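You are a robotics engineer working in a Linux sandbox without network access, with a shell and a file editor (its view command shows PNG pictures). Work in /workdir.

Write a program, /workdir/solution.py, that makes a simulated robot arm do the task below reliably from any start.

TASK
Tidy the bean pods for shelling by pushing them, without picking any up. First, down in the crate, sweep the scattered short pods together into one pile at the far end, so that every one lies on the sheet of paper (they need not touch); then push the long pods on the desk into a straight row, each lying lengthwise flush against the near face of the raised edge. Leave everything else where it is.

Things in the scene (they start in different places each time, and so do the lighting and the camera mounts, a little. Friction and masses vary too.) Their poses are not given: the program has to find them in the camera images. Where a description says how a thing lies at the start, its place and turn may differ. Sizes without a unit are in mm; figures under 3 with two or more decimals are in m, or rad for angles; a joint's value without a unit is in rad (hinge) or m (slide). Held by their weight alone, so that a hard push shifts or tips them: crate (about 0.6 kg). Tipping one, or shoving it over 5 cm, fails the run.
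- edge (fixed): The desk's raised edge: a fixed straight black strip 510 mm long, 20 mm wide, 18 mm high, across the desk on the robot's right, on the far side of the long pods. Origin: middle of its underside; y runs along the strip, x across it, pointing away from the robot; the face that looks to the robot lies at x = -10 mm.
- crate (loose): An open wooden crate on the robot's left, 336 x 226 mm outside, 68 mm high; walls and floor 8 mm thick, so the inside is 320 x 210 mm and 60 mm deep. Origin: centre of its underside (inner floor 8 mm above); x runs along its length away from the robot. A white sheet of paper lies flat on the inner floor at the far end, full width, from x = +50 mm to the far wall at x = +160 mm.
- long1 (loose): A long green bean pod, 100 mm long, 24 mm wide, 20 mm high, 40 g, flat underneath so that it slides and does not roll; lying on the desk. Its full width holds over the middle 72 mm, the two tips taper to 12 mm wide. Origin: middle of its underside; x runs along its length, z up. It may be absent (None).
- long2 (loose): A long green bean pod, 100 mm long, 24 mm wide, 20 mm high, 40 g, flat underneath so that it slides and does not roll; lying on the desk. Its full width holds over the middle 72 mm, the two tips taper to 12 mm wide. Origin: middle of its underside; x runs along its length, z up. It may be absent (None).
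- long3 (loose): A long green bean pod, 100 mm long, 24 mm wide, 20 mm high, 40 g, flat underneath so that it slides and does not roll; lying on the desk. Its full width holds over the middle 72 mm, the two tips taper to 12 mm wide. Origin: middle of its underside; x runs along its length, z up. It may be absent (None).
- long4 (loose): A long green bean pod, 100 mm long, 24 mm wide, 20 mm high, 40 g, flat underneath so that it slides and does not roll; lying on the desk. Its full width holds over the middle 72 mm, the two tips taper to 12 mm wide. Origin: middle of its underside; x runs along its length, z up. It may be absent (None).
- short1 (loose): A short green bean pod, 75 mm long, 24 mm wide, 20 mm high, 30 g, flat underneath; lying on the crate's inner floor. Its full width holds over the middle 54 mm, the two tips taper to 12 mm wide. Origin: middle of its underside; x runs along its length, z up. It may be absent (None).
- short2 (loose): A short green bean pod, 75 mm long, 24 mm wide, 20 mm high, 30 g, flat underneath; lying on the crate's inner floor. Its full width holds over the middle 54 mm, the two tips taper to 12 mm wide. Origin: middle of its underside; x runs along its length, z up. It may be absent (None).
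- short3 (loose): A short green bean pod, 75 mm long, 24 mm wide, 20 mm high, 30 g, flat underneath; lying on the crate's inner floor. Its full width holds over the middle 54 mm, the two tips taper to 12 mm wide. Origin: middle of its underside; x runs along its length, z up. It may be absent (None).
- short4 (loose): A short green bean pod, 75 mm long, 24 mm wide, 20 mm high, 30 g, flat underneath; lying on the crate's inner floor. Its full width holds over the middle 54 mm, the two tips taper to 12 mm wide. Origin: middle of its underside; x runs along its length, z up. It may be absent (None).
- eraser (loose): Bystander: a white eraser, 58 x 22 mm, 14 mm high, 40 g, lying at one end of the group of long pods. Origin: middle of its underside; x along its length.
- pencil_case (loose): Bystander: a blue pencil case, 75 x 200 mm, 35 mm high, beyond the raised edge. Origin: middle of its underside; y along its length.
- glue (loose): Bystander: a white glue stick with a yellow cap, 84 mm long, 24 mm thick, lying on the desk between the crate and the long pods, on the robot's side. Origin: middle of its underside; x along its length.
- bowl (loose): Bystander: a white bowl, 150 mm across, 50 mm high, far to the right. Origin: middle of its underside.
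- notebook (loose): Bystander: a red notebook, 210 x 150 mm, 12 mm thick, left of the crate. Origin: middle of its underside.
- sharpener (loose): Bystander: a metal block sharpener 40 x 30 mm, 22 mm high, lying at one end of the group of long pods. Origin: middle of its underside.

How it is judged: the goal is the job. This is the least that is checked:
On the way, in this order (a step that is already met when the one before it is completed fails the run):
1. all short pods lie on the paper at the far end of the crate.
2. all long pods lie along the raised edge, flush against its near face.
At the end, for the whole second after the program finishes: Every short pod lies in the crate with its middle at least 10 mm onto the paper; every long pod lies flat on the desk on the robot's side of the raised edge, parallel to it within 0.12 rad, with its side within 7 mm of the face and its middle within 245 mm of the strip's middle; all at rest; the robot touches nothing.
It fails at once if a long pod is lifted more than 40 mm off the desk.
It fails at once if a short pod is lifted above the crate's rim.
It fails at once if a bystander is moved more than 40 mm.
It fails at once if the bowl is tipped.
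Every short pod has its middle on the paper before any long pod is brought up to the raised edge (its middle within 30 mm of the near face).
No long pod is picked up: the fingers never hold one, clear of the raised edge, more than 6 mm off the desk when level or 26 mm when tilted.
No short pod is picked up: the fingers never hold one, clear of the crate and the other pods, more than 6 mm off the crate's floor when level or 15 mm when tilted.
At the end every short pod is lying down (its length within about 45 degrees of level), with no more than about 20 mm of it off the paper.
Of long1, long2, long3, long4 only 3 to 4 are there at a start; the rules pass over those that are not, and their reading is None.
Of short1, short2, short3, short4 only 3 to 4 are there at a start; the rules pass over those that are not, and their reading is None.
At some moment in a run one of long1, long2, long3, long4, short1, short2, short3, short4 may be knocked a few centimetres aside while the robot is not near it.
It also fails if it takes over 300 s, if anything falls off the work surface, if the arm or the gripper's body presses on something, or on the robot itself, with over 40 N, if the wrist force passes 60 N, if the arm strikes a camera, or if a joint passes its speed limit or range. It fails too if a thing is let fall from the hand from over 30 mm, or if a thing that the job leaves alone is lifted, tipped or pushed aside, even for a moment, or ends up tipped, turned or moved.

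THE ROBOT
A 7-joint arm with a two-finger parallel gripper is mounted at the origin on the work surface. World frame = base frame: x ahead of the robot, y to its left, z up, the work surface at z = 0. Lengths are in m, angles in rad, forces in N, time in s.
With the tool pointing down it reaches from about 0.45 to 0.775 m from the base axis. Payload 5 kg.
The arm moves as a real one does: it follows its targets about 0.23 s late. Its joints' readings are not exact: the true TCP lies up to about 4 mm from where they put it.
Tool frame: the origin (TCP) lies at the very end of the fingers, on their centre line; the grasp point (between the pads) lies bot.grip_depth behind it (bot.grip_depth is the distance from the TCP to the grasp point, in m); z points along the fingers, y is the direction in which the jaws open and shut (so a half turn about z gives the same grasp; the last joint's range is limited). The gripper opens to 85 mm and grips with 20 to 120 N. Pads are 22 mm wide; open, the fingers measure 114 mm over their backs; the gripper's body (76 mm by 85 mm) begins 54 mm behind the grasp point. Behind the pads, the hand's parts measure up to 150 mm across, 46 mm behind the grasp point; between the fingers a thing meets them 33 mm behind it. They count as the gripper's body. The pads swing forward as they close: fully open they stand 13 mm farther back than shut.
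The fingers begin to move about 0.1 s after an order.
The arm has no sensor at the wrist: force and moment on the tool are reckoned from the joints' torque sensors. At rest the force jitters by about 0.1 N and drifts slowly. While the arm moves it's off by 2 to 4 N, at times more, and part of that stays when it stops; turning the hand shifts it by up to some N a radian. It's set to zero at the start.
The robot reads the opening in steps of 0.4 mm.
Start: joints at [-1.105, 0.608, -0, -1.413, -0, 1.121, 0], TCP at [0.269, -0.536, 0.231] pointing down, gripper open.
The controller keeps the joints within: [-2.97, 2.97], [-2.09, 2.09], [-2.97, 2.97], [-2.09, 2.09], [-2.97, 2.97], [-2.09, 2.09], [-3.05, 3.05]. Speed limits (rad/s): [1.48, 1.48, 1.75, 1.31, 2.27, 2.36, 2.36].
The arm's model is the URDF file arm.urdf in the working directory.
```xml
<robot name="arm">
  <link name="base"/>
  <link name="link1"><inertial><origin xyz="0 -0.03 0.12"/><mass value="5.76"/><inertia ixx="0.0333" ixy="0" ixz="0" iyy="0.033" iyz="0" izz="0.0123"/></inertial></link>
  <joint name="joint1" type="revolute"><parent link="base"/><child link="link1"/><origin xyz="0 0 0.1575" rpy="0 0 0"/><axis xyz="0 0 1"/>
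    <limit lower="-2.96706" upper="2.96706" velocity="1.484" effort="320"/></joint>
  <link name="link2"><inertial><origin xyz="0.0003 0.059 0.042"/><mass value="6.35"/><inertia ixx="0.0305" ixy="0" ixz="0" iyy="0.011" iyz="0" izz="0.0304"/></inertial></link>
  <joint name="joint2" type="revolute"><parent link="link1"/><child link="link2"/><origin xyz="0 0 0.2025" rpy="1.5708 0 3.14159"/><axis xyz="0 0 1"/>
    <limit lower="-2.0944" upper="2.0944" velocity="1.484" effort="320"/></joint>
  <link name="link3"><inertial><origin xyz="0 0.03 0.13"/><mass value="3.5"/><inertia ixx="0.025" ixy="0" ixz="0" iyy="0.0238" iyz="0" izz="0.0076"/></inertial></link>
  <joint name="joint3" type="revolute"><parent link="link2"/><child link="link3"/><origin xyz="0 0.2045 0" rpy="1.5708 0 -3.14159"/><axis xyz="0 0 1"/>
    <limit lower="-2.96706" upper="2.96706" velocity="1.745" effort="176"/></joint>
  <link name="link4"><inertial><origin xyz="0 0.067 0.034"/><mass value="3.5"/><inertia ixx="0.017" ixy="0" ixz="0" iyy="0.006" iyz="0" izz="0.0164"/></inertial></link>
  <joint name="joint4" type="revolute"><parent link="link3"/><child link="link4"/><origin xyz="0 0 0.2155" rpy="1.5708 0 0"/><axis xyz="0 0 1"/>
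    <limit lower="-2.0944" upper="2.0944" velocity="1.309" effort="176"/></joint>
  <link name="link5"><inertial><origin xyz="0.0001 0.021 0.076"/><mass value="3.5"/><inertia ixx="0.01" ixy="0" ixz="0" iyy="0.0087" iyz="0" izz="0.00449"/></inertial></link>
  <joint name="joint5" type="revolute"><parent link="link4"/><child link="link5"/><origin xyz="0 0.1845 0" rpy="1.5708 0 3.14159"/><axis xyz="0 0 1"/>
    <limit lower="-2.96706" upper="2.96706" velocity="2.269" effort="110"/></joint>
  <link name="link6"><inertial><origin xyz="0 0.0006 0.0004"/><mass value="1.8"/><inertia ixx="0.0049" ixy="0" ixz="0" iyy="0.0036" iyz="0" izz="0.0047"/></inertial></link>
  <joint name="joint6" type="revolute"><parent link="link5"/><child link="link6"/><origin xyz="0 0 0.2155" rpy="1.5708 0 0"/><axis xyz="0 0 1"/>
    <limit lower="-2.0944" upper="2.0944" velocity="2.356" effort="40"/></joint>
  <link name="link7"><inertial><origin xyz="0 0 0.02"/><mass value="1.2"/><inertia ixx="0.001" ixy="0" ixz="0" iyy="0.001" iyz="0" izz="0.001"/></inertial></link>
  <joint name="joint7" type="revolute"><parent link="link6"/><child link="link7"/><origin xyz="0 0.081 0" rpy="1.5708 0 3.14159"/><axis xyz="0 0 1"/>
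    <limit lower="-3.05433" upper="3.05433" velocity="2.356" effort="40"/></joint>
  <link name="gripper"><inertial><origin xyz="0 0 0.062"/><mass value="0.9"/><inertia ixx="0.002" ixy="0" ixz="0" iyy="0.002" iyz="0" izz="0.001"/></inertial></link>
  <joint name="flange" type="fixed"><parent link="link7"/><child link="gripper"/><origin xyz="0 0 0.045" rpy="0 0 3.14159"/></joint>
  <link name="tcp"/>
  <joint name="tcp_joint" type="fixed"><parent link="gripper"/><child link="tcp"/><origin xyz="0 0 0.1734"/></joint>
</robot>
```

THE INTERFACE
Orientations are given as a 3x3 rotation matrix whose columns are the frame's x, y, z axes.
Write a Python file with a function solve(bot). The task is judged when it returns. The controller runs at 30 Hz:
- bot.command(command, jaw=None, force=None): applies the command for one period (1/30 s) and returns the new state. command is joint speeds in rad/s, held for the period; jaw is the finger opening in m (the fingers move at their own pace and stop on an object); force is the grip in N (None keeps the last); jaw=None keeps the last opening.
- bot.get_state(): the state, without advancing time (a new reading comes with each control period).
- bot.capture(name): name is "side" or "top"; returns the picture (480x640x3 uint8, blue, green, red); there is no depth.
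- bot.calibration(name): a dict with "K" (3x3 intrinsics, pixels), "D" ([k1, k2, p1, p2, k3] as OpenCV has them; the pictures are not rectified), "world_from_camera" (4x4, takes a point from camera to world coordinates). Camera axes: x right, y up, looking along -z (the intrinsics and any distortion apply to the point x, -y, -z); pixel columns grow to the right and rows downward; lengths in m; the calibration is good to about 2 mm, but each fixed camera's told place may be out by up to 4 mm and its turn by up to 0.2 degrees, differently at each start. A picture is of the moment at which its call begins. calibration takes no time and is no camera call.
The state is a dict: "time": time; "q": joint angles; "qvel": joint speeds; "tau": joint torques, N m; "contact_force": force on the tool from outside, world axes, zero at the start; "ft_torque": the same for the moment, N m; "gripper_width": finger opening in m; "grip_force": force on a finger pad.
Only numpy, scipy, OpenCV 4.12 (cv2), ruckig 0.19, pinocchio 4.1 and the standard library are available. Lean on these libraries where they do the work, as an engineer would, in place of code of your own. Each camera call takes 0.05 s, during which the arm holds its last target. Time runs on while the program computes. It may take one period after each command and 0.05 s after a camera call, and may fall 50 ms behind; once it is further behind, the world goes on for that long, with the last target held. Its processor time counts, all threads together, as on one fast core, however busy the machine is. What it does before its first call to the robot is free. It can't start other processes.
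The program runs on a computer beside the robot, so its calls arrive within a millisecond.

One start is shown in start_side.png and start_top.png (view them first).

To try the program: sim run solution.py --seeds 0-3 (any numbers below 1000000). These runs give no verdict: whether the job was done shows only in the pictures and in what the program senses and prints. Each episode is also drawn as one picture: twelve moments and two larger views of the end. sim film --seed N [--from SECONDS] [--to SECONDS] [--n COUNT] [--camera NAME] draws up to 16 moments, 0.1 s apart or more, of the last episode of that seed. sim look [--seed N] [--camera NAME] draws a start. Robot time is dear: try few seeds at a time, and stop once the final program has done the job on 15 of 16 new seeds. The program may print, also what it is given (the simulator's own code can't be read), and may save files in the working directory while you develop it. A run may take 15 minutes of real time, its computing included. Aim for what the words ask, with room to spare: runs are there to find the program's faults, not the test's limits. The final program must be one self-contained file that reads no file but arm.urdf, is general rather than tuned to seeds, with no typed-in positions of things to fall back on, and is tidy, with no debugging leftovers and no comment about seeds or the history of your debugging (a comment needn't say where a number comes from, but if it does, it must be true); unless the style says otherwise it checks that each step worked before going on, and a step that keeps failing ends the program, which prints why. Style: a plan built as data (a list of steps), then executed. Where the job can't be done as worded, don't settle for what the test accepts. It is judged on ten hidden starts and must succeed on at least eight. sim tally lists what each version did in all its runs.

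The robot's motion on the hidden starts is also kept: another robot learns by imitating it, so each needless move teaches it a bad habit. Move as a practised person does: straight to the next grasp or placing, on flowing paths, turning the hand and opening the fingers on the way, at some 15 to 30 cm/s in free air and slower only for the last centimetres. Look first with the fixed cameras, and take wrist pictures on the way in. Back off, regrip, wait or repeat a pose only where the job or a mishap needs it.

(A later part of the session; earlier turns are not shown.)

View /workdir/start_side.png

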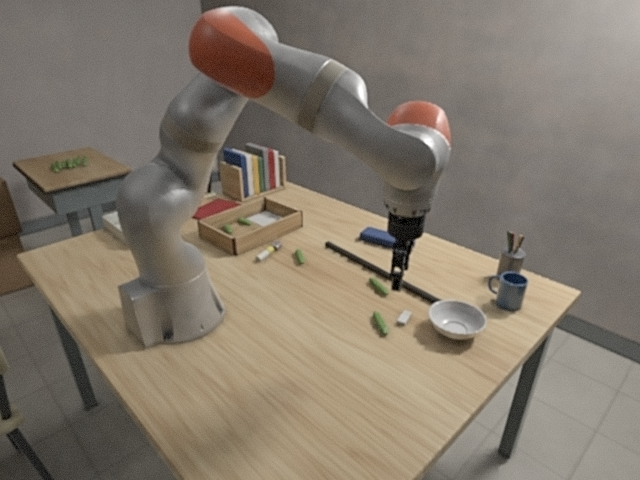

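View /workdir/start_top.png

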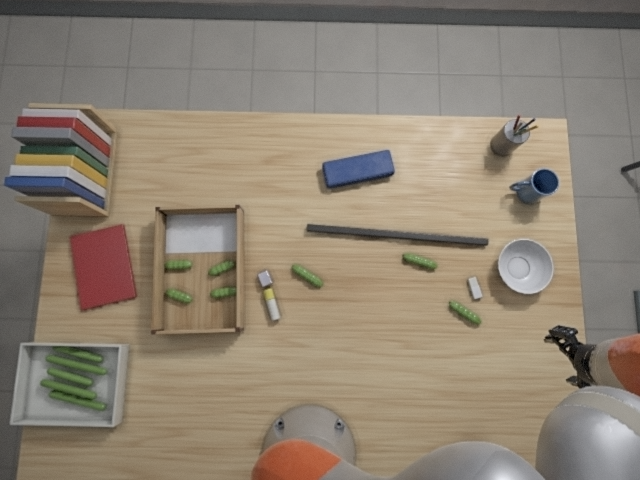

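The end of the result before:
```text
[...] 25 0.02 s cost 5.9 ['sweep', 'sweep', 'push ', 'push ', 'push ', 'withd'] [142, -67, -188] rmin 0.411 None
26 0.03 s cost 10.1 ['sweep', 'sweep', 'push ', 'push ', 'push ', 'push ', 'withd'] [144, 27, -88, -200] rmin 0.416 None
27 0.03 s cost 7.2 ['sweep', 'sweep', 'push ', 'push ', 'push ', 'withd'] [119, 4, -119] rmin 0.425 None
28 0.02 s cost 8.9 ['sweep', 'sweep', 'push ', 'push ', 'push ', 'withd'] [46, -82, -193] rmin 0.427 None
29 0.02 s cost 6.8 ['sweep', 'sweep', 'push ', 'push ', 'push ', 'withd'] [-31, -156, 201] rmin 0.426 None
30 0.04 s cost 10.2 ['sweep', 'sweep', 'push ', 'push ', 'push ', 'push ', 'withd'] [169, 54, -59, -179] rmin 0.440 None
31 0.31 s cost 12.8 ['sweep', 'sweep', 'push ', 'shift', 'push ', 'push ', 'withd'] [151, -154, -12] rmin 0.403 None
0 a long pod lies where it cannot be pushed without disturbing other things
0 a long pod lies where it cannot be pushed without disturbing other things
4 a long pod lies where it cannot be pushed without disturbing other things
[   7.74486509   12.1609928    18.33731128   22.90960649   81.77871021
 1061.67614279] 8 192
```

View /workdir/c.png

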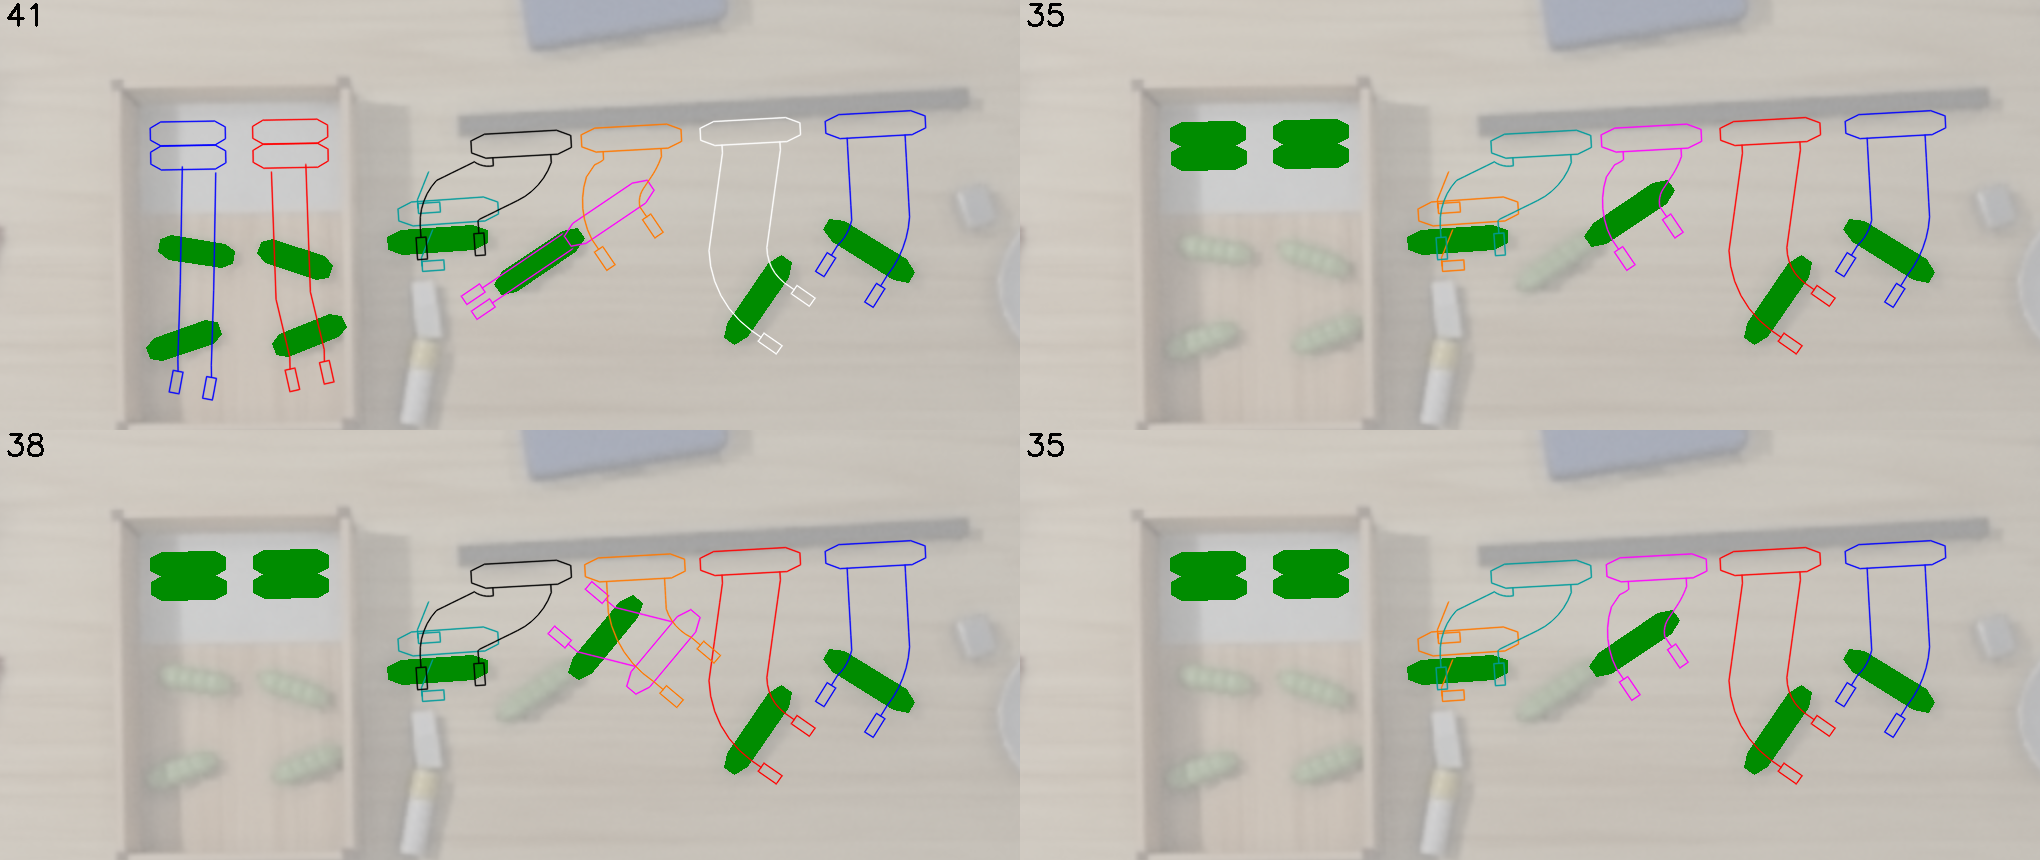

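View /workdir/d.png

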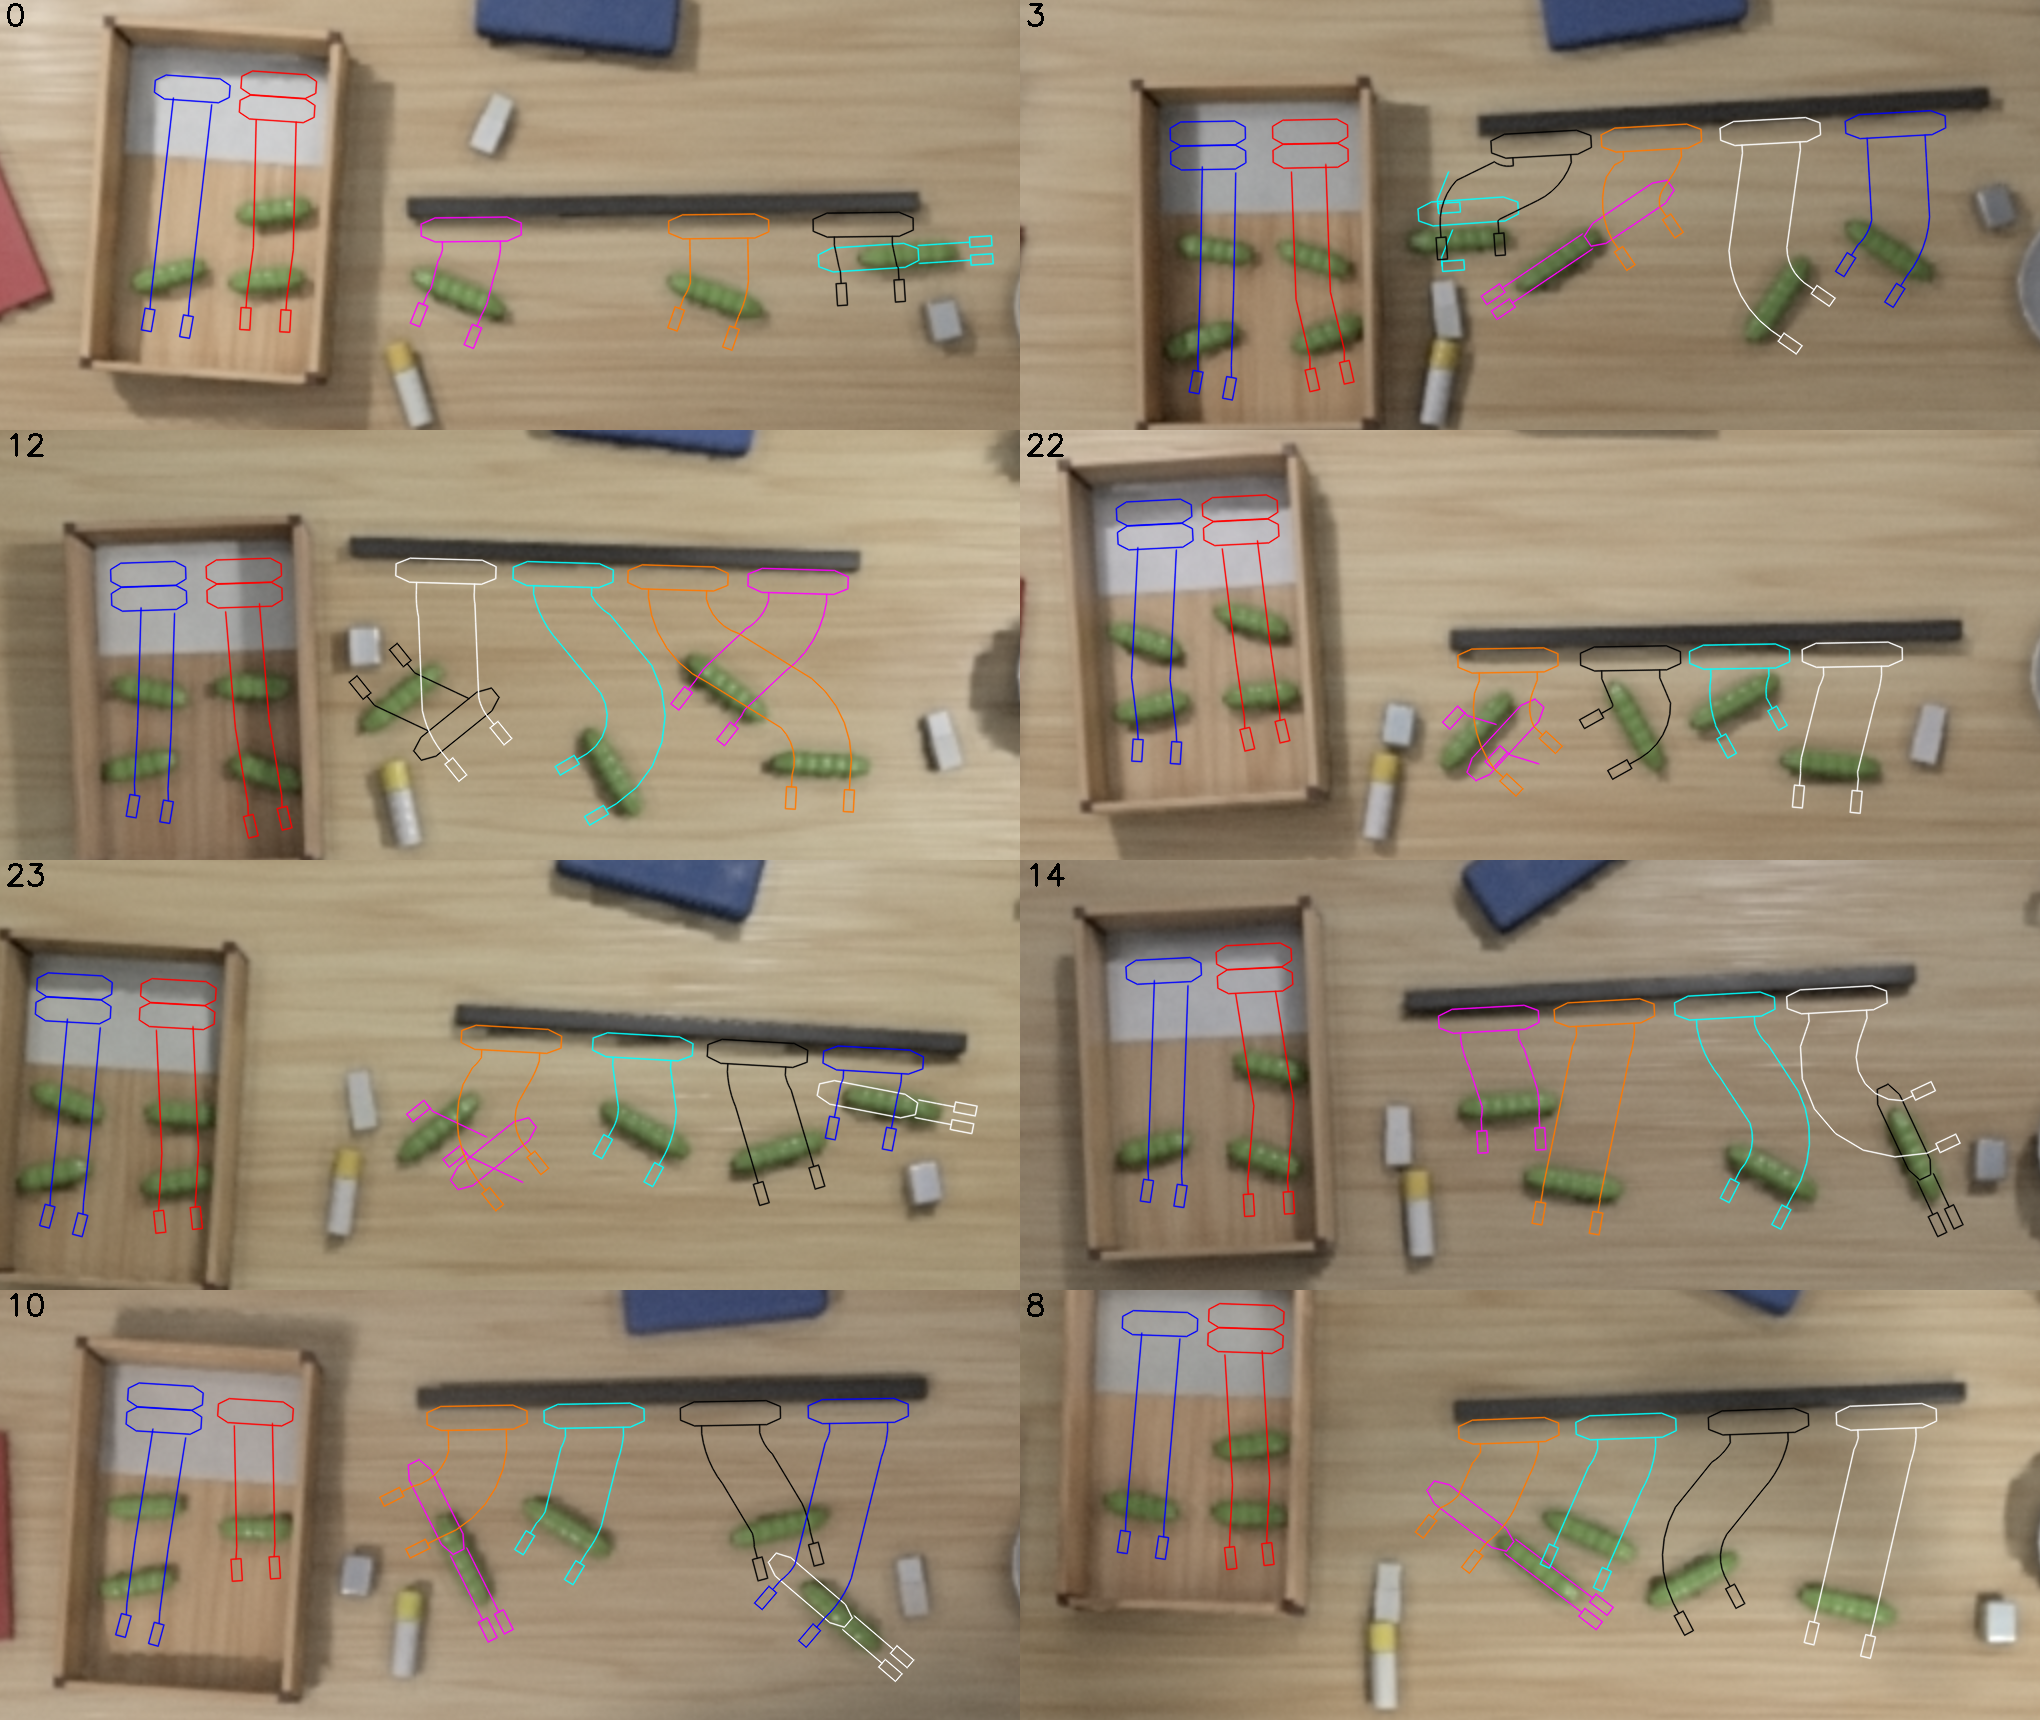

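View /workdir/a.png

```bash
cd /workdir; for s in 2 1 22 23; do sim run dev.py --seeds $s > out$s.txt & done; wait; cat out2.txt out1.txt out22.txt out23.txt | grep -v "vis [01]*$"; sim tally | tail -2
```

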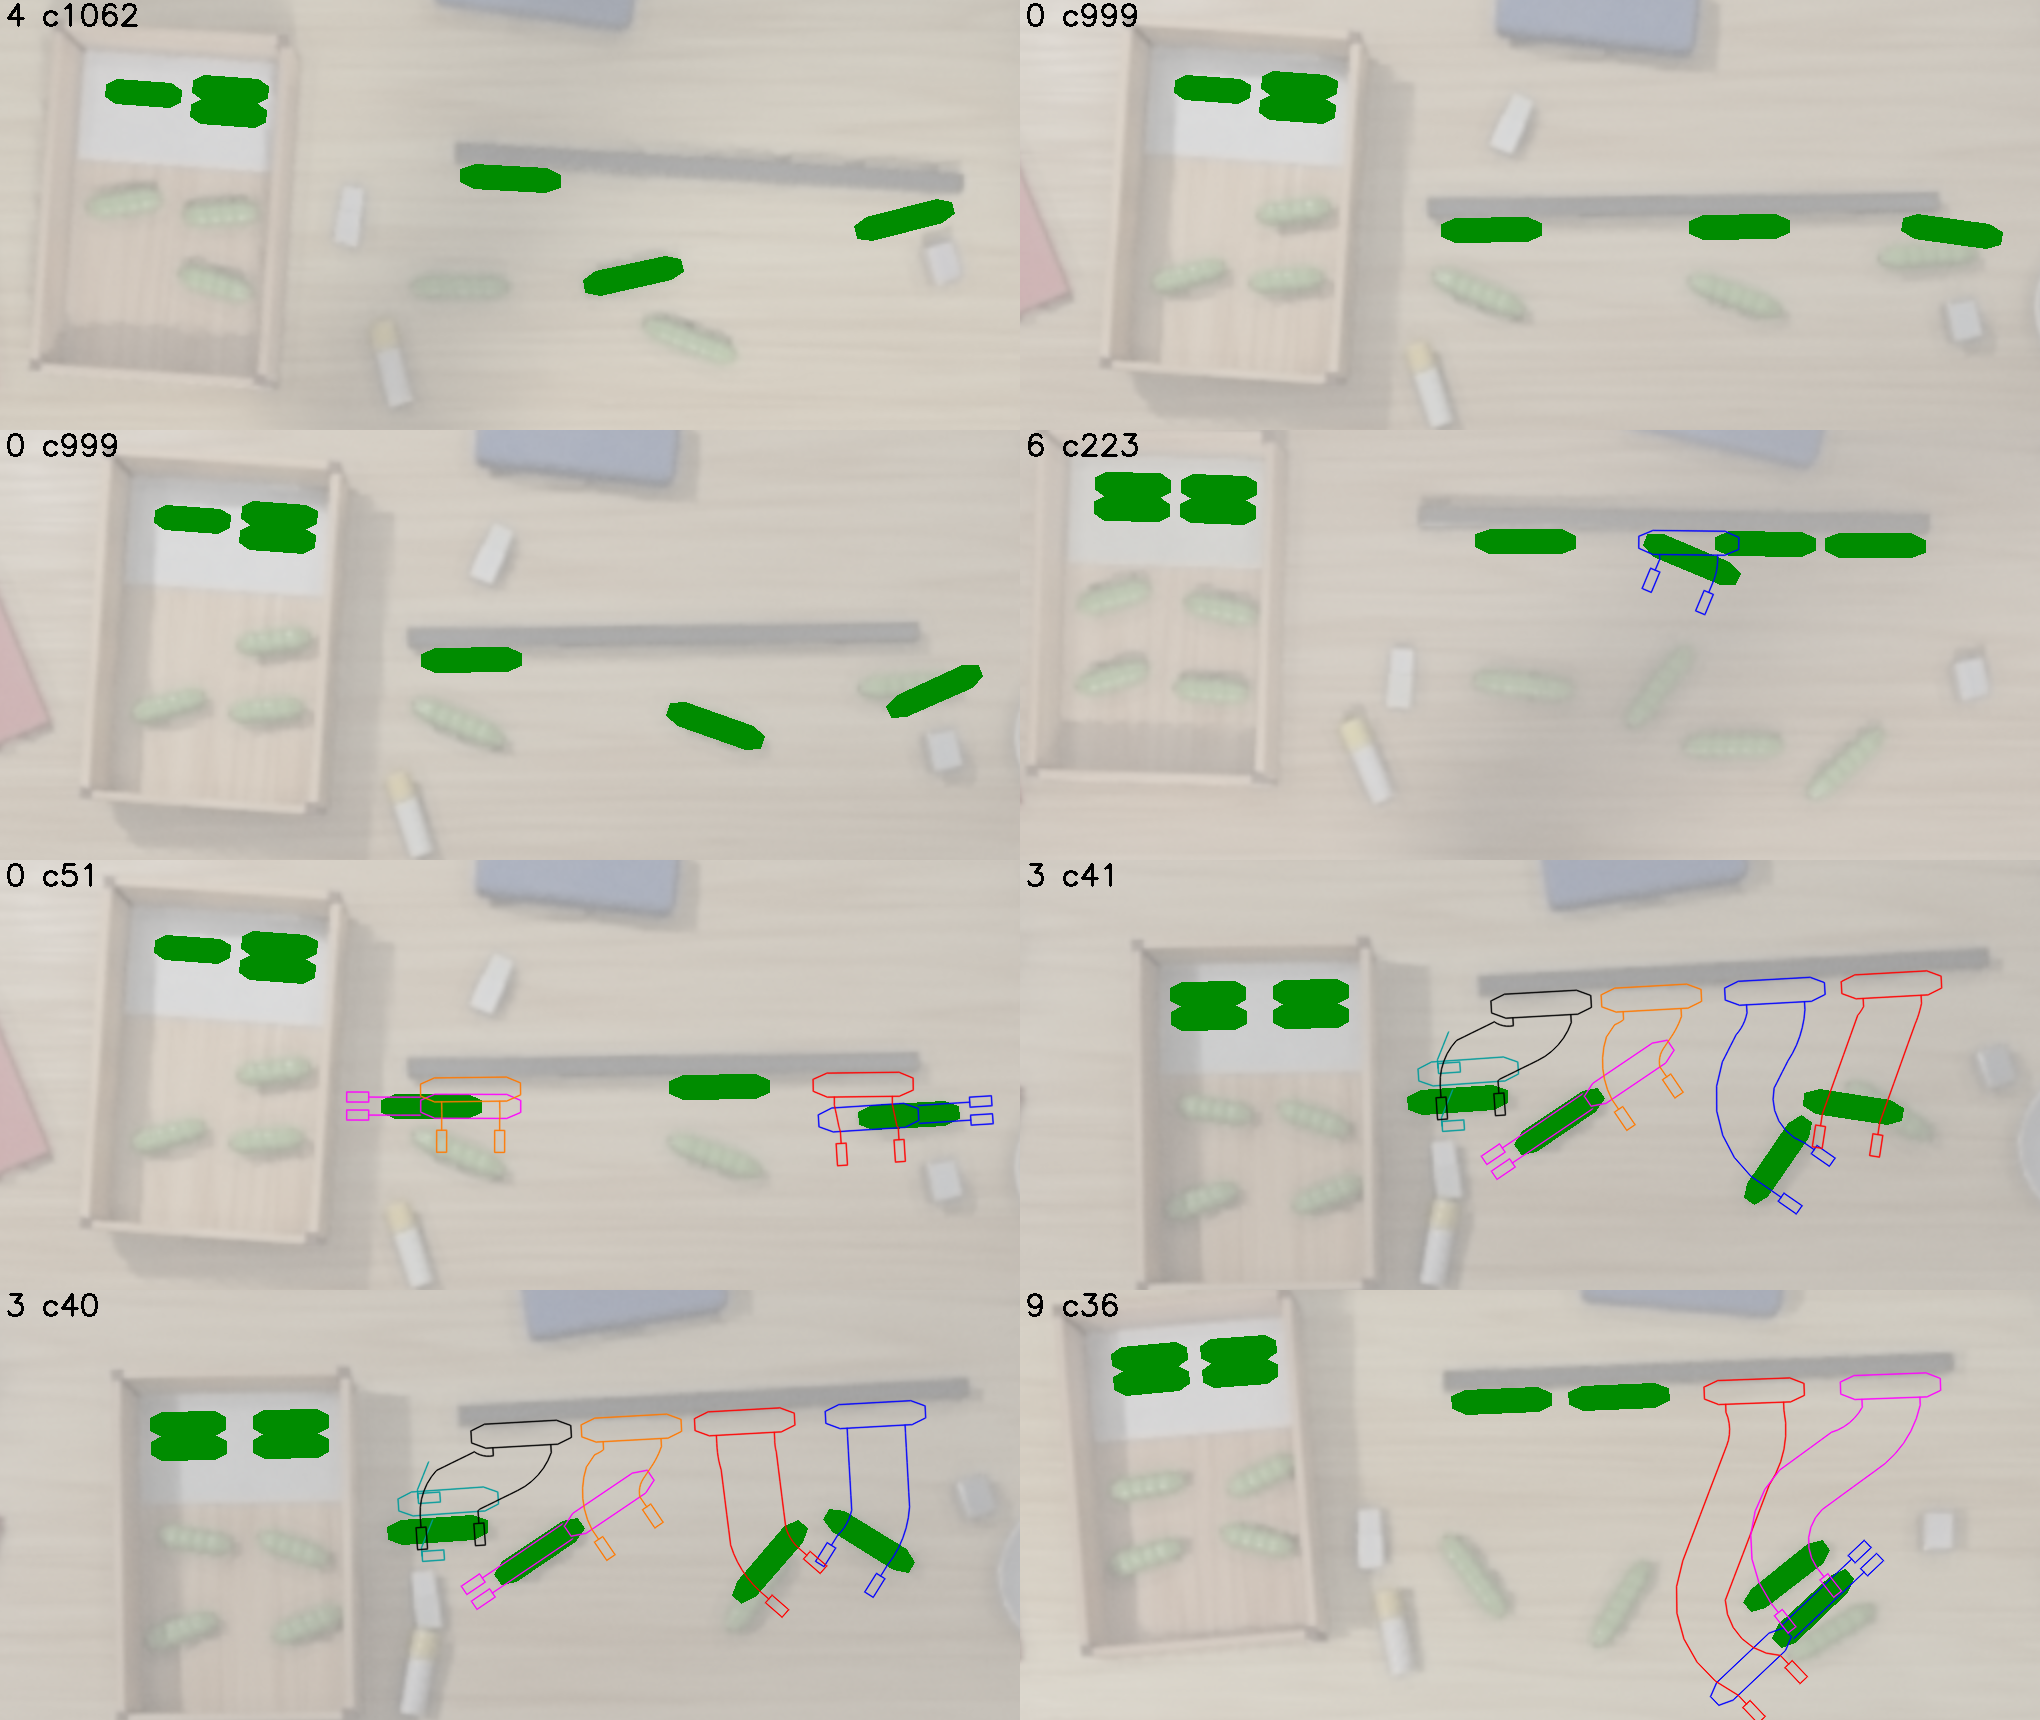

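```text
seed 2: ran (38.14 s, 0.71 s of it while the program computed)
  peaks (forces smoothed over 0.04 s; joint_speed as a share of its limit): {'wrist_N': 18.12, 'joint_speed': 0.73}
  printed:
      0.0 s: sweep 2 short pod(s) onto the paper
      7.3 s: sweep 2 short pod(s) onto the paper
     11.5 s: shift a long pod
               glance top vis 11111010 s*:(2,-2,-12) s*:(2,-7,13) s*:(-2,7,12) s*:(-1,-11,-12)
     13.9 s: push a long pod to the edge
             edge_error -4.6
     18.5 s: shift a long pod
     21.6 s: push a long pod to the edge
             edge_error -4.0
     26.8 s: push a long pod to the edge
               glance top vis 11110101 l*:(2,8,-0) l*:(2,2,0)
             edge_error -5.3
     31.5 s: push a long pod to the edge
             edge_error -5.8
     35.3 s: withdraw and check
               glance top vis 11111111 s*:(-0,0,0) s*:(0,-1,1) s*:(-0,-1,0) s*:(0,0,-0) l*:(2,4,-0) l*:(-0,0,-0) l*:(2,0,-0) l*:(-0,-0,0)
    Done: the short pods are on the paper, and the long pods in a row along the edge.
    END t=36.8 long (-2.4,-31,-0.4) (-1.9,90,0.1) (-2.3,-160,-0.3) (-1.8,197,-0.1) short (107,57,-11) (108,-50,15) (128,-37,13) (129,46,-12)
    log 319801
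seed 2 drawn, picture: /workdir/pics/film_50_2.png
1 run
seed 1: ran (27.35 s, 0.08 s of it while the program computed)
  peaks (forces smoothed over 0.04 s; joint_speed as a share of its limit): {'wrist_N': 14.62, 'joint_speed': 0.66}
  printed:
      0.0 s: sweep 2 short pod(s) onto the paper
      6.9 s: sweep 2 short pod(s) onto the paper
     10.9 s: push a long pod to the edge
               glance top vis 1111000 s*:(-6,-4,-10) s*:(-4,-15,-28) s*:(-9,-6,-13) s*:(-7,-21,-30)
             edge_error 3.9
     16.4 s: push a long pod to the edge
               glance top vis 1111101 l*:(2,2,-0)
             edge_error 4.6
     21.0 s: push a long pod to the edge
               glance top vis 1111010 l*:(1,6,-0)
             edge_error 2.9
     24.8 s: withdraw and check
               glance top vis 1111111 s*:(-0,-0,-0) s*:(0,-0,-0) s*:(-0,-1,-0) s*:(-0,-1,-0) l*:(1,4,1) l*:(0,-1,0) l*:(0,0,0)
    Done: the short pods are on the paper, and the long pods in a row along the edge.
    END t=26.1 long (-1.0,-80,0.7) (-1.1,203,0.4) (-1.7,78,0.2) short (100,51,-11) (102,-59,-28) (121,49,-13) (122,-64,-31)
    log 310125
seed 1 drawn, picture: /workdir/pics/film_51_1.png
1 run
seed 22: ran (32.32 s, 0.54 s of it while the program computed)
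  peaks (forces smoothed over 0.04 s; joint_speed as a share of its limit): {'wrist_N': 17.03, 'joint_speed': 0.69}
  printed:
      0.0 s: sweep 2 short pod(s) onto the paper
      7.3 s: sweep 2 short pod(s) onto the paper
     11.2 s: shift a long pod
               glance top vis 11111101 s*:(-5,-3,-8) s*:(-5,-1,11) s*:(-6,1,-11) s*:(-7,1,13)
     14.4 s: push a long pod to the edge
             edge_error 2.8
     19.0 s: push a long pod to the edge
               glance top vis 11110010 l*:(2,3,0)
             edge_error 2.5
     22.2 s: push a long pod to the edge
             edge_error 2.7
     25.9 s: push a long pod to the edge
             edge_error 2.5
     29.7 s: withdraw and check
               glance top vis 11111111 s*:(0,-0,-1) s*:(0,0,1) s*:(0,1,-1) s*:(0,1,1) l*:(3,0,-1) l*:(4,7,4) l*:(0,1,0) l*:(0,-8,6)
             a long pod is out of place: planning again
    Stopped: a long pod lies where it cannot be pushed without disturbing other things.
    END t=31.0 long (-2.7,-145,-0.8) (-3.6,83,3.5) (-2.0,203,0.2) (-0.2,-42,6.5) short (102,40,-10) (101,-44,12) (125,45,-12) (123,-42,14)
    log 314927
seed 22 drawn, picture: /workdir/pics/film_49_22.png
1 run
seed 23: ran (35.61 s, 0.51 s of it while the program computed)
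  peaks (forces smoothed over 0.04 s; joint_speed as a share of its limit): {'wrist_N': 16.79, 'joint_speed': 0.71}
  printed:
      0.0 s: sweep 2 short pod(s) onto the paper
      7.6 s: sweep 2 short pod(s) onto the paper
     11.6 s: shift a long pod
               glance top vis 11111011 s*:(-4,0,4) s*:(-1,-3,-13) s*:(-5,-5,3) s*:(-3,-11,-16)
     15.0 s: push a long pod to the edge
             edge_error 1.6
     20.0 s: push a long pod to the edge
             edge_error 1.3
     23.2 s: push a long pod to the edge
               glance top vis 11110100 s:(-0,3,-2) l*:(1,1,0)
             edge_error 1.0
     26.7 s: shift a long pod
               glance top vis 11111110 l*:(2,-1,0) l*:(1,-3,-0)
     29.2 s: push a long pod to the edge
             edge_error 0.8
     32.9 s: withdraw and check
               glance top vis 11111111 s*:(-0,1,-4) s*:(0,-0,0) s*:(-0,-1,-4) s*:(0,0,-0) l*:(-0,-0,0) l*:(0,-0,-0) l*:(0,0,0) l*:(2,-1,0)
    Done: the short pods are on the paper, and the long pods in a row along the edge.
    END t=34.3 long (-1.5,-49,0.7) (-1.3,199,0.6) (-1.0,64,0.3) (-1.9,-165,0.3) short (102,-42,-1) (105,57,-13) (125,-48,1) (126,50,-17)
    log 332123
seed 23 drawn, picture: /workdir/pics/film_48_23.png
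1 run
version 7, dev.py: 4 runs, on seeds 1-2,22-23; peak wrist force 18 N, highest fall 0 mm, largest shift of a thing to be left alone 0 mm
The program as it stands hasn't run.
```

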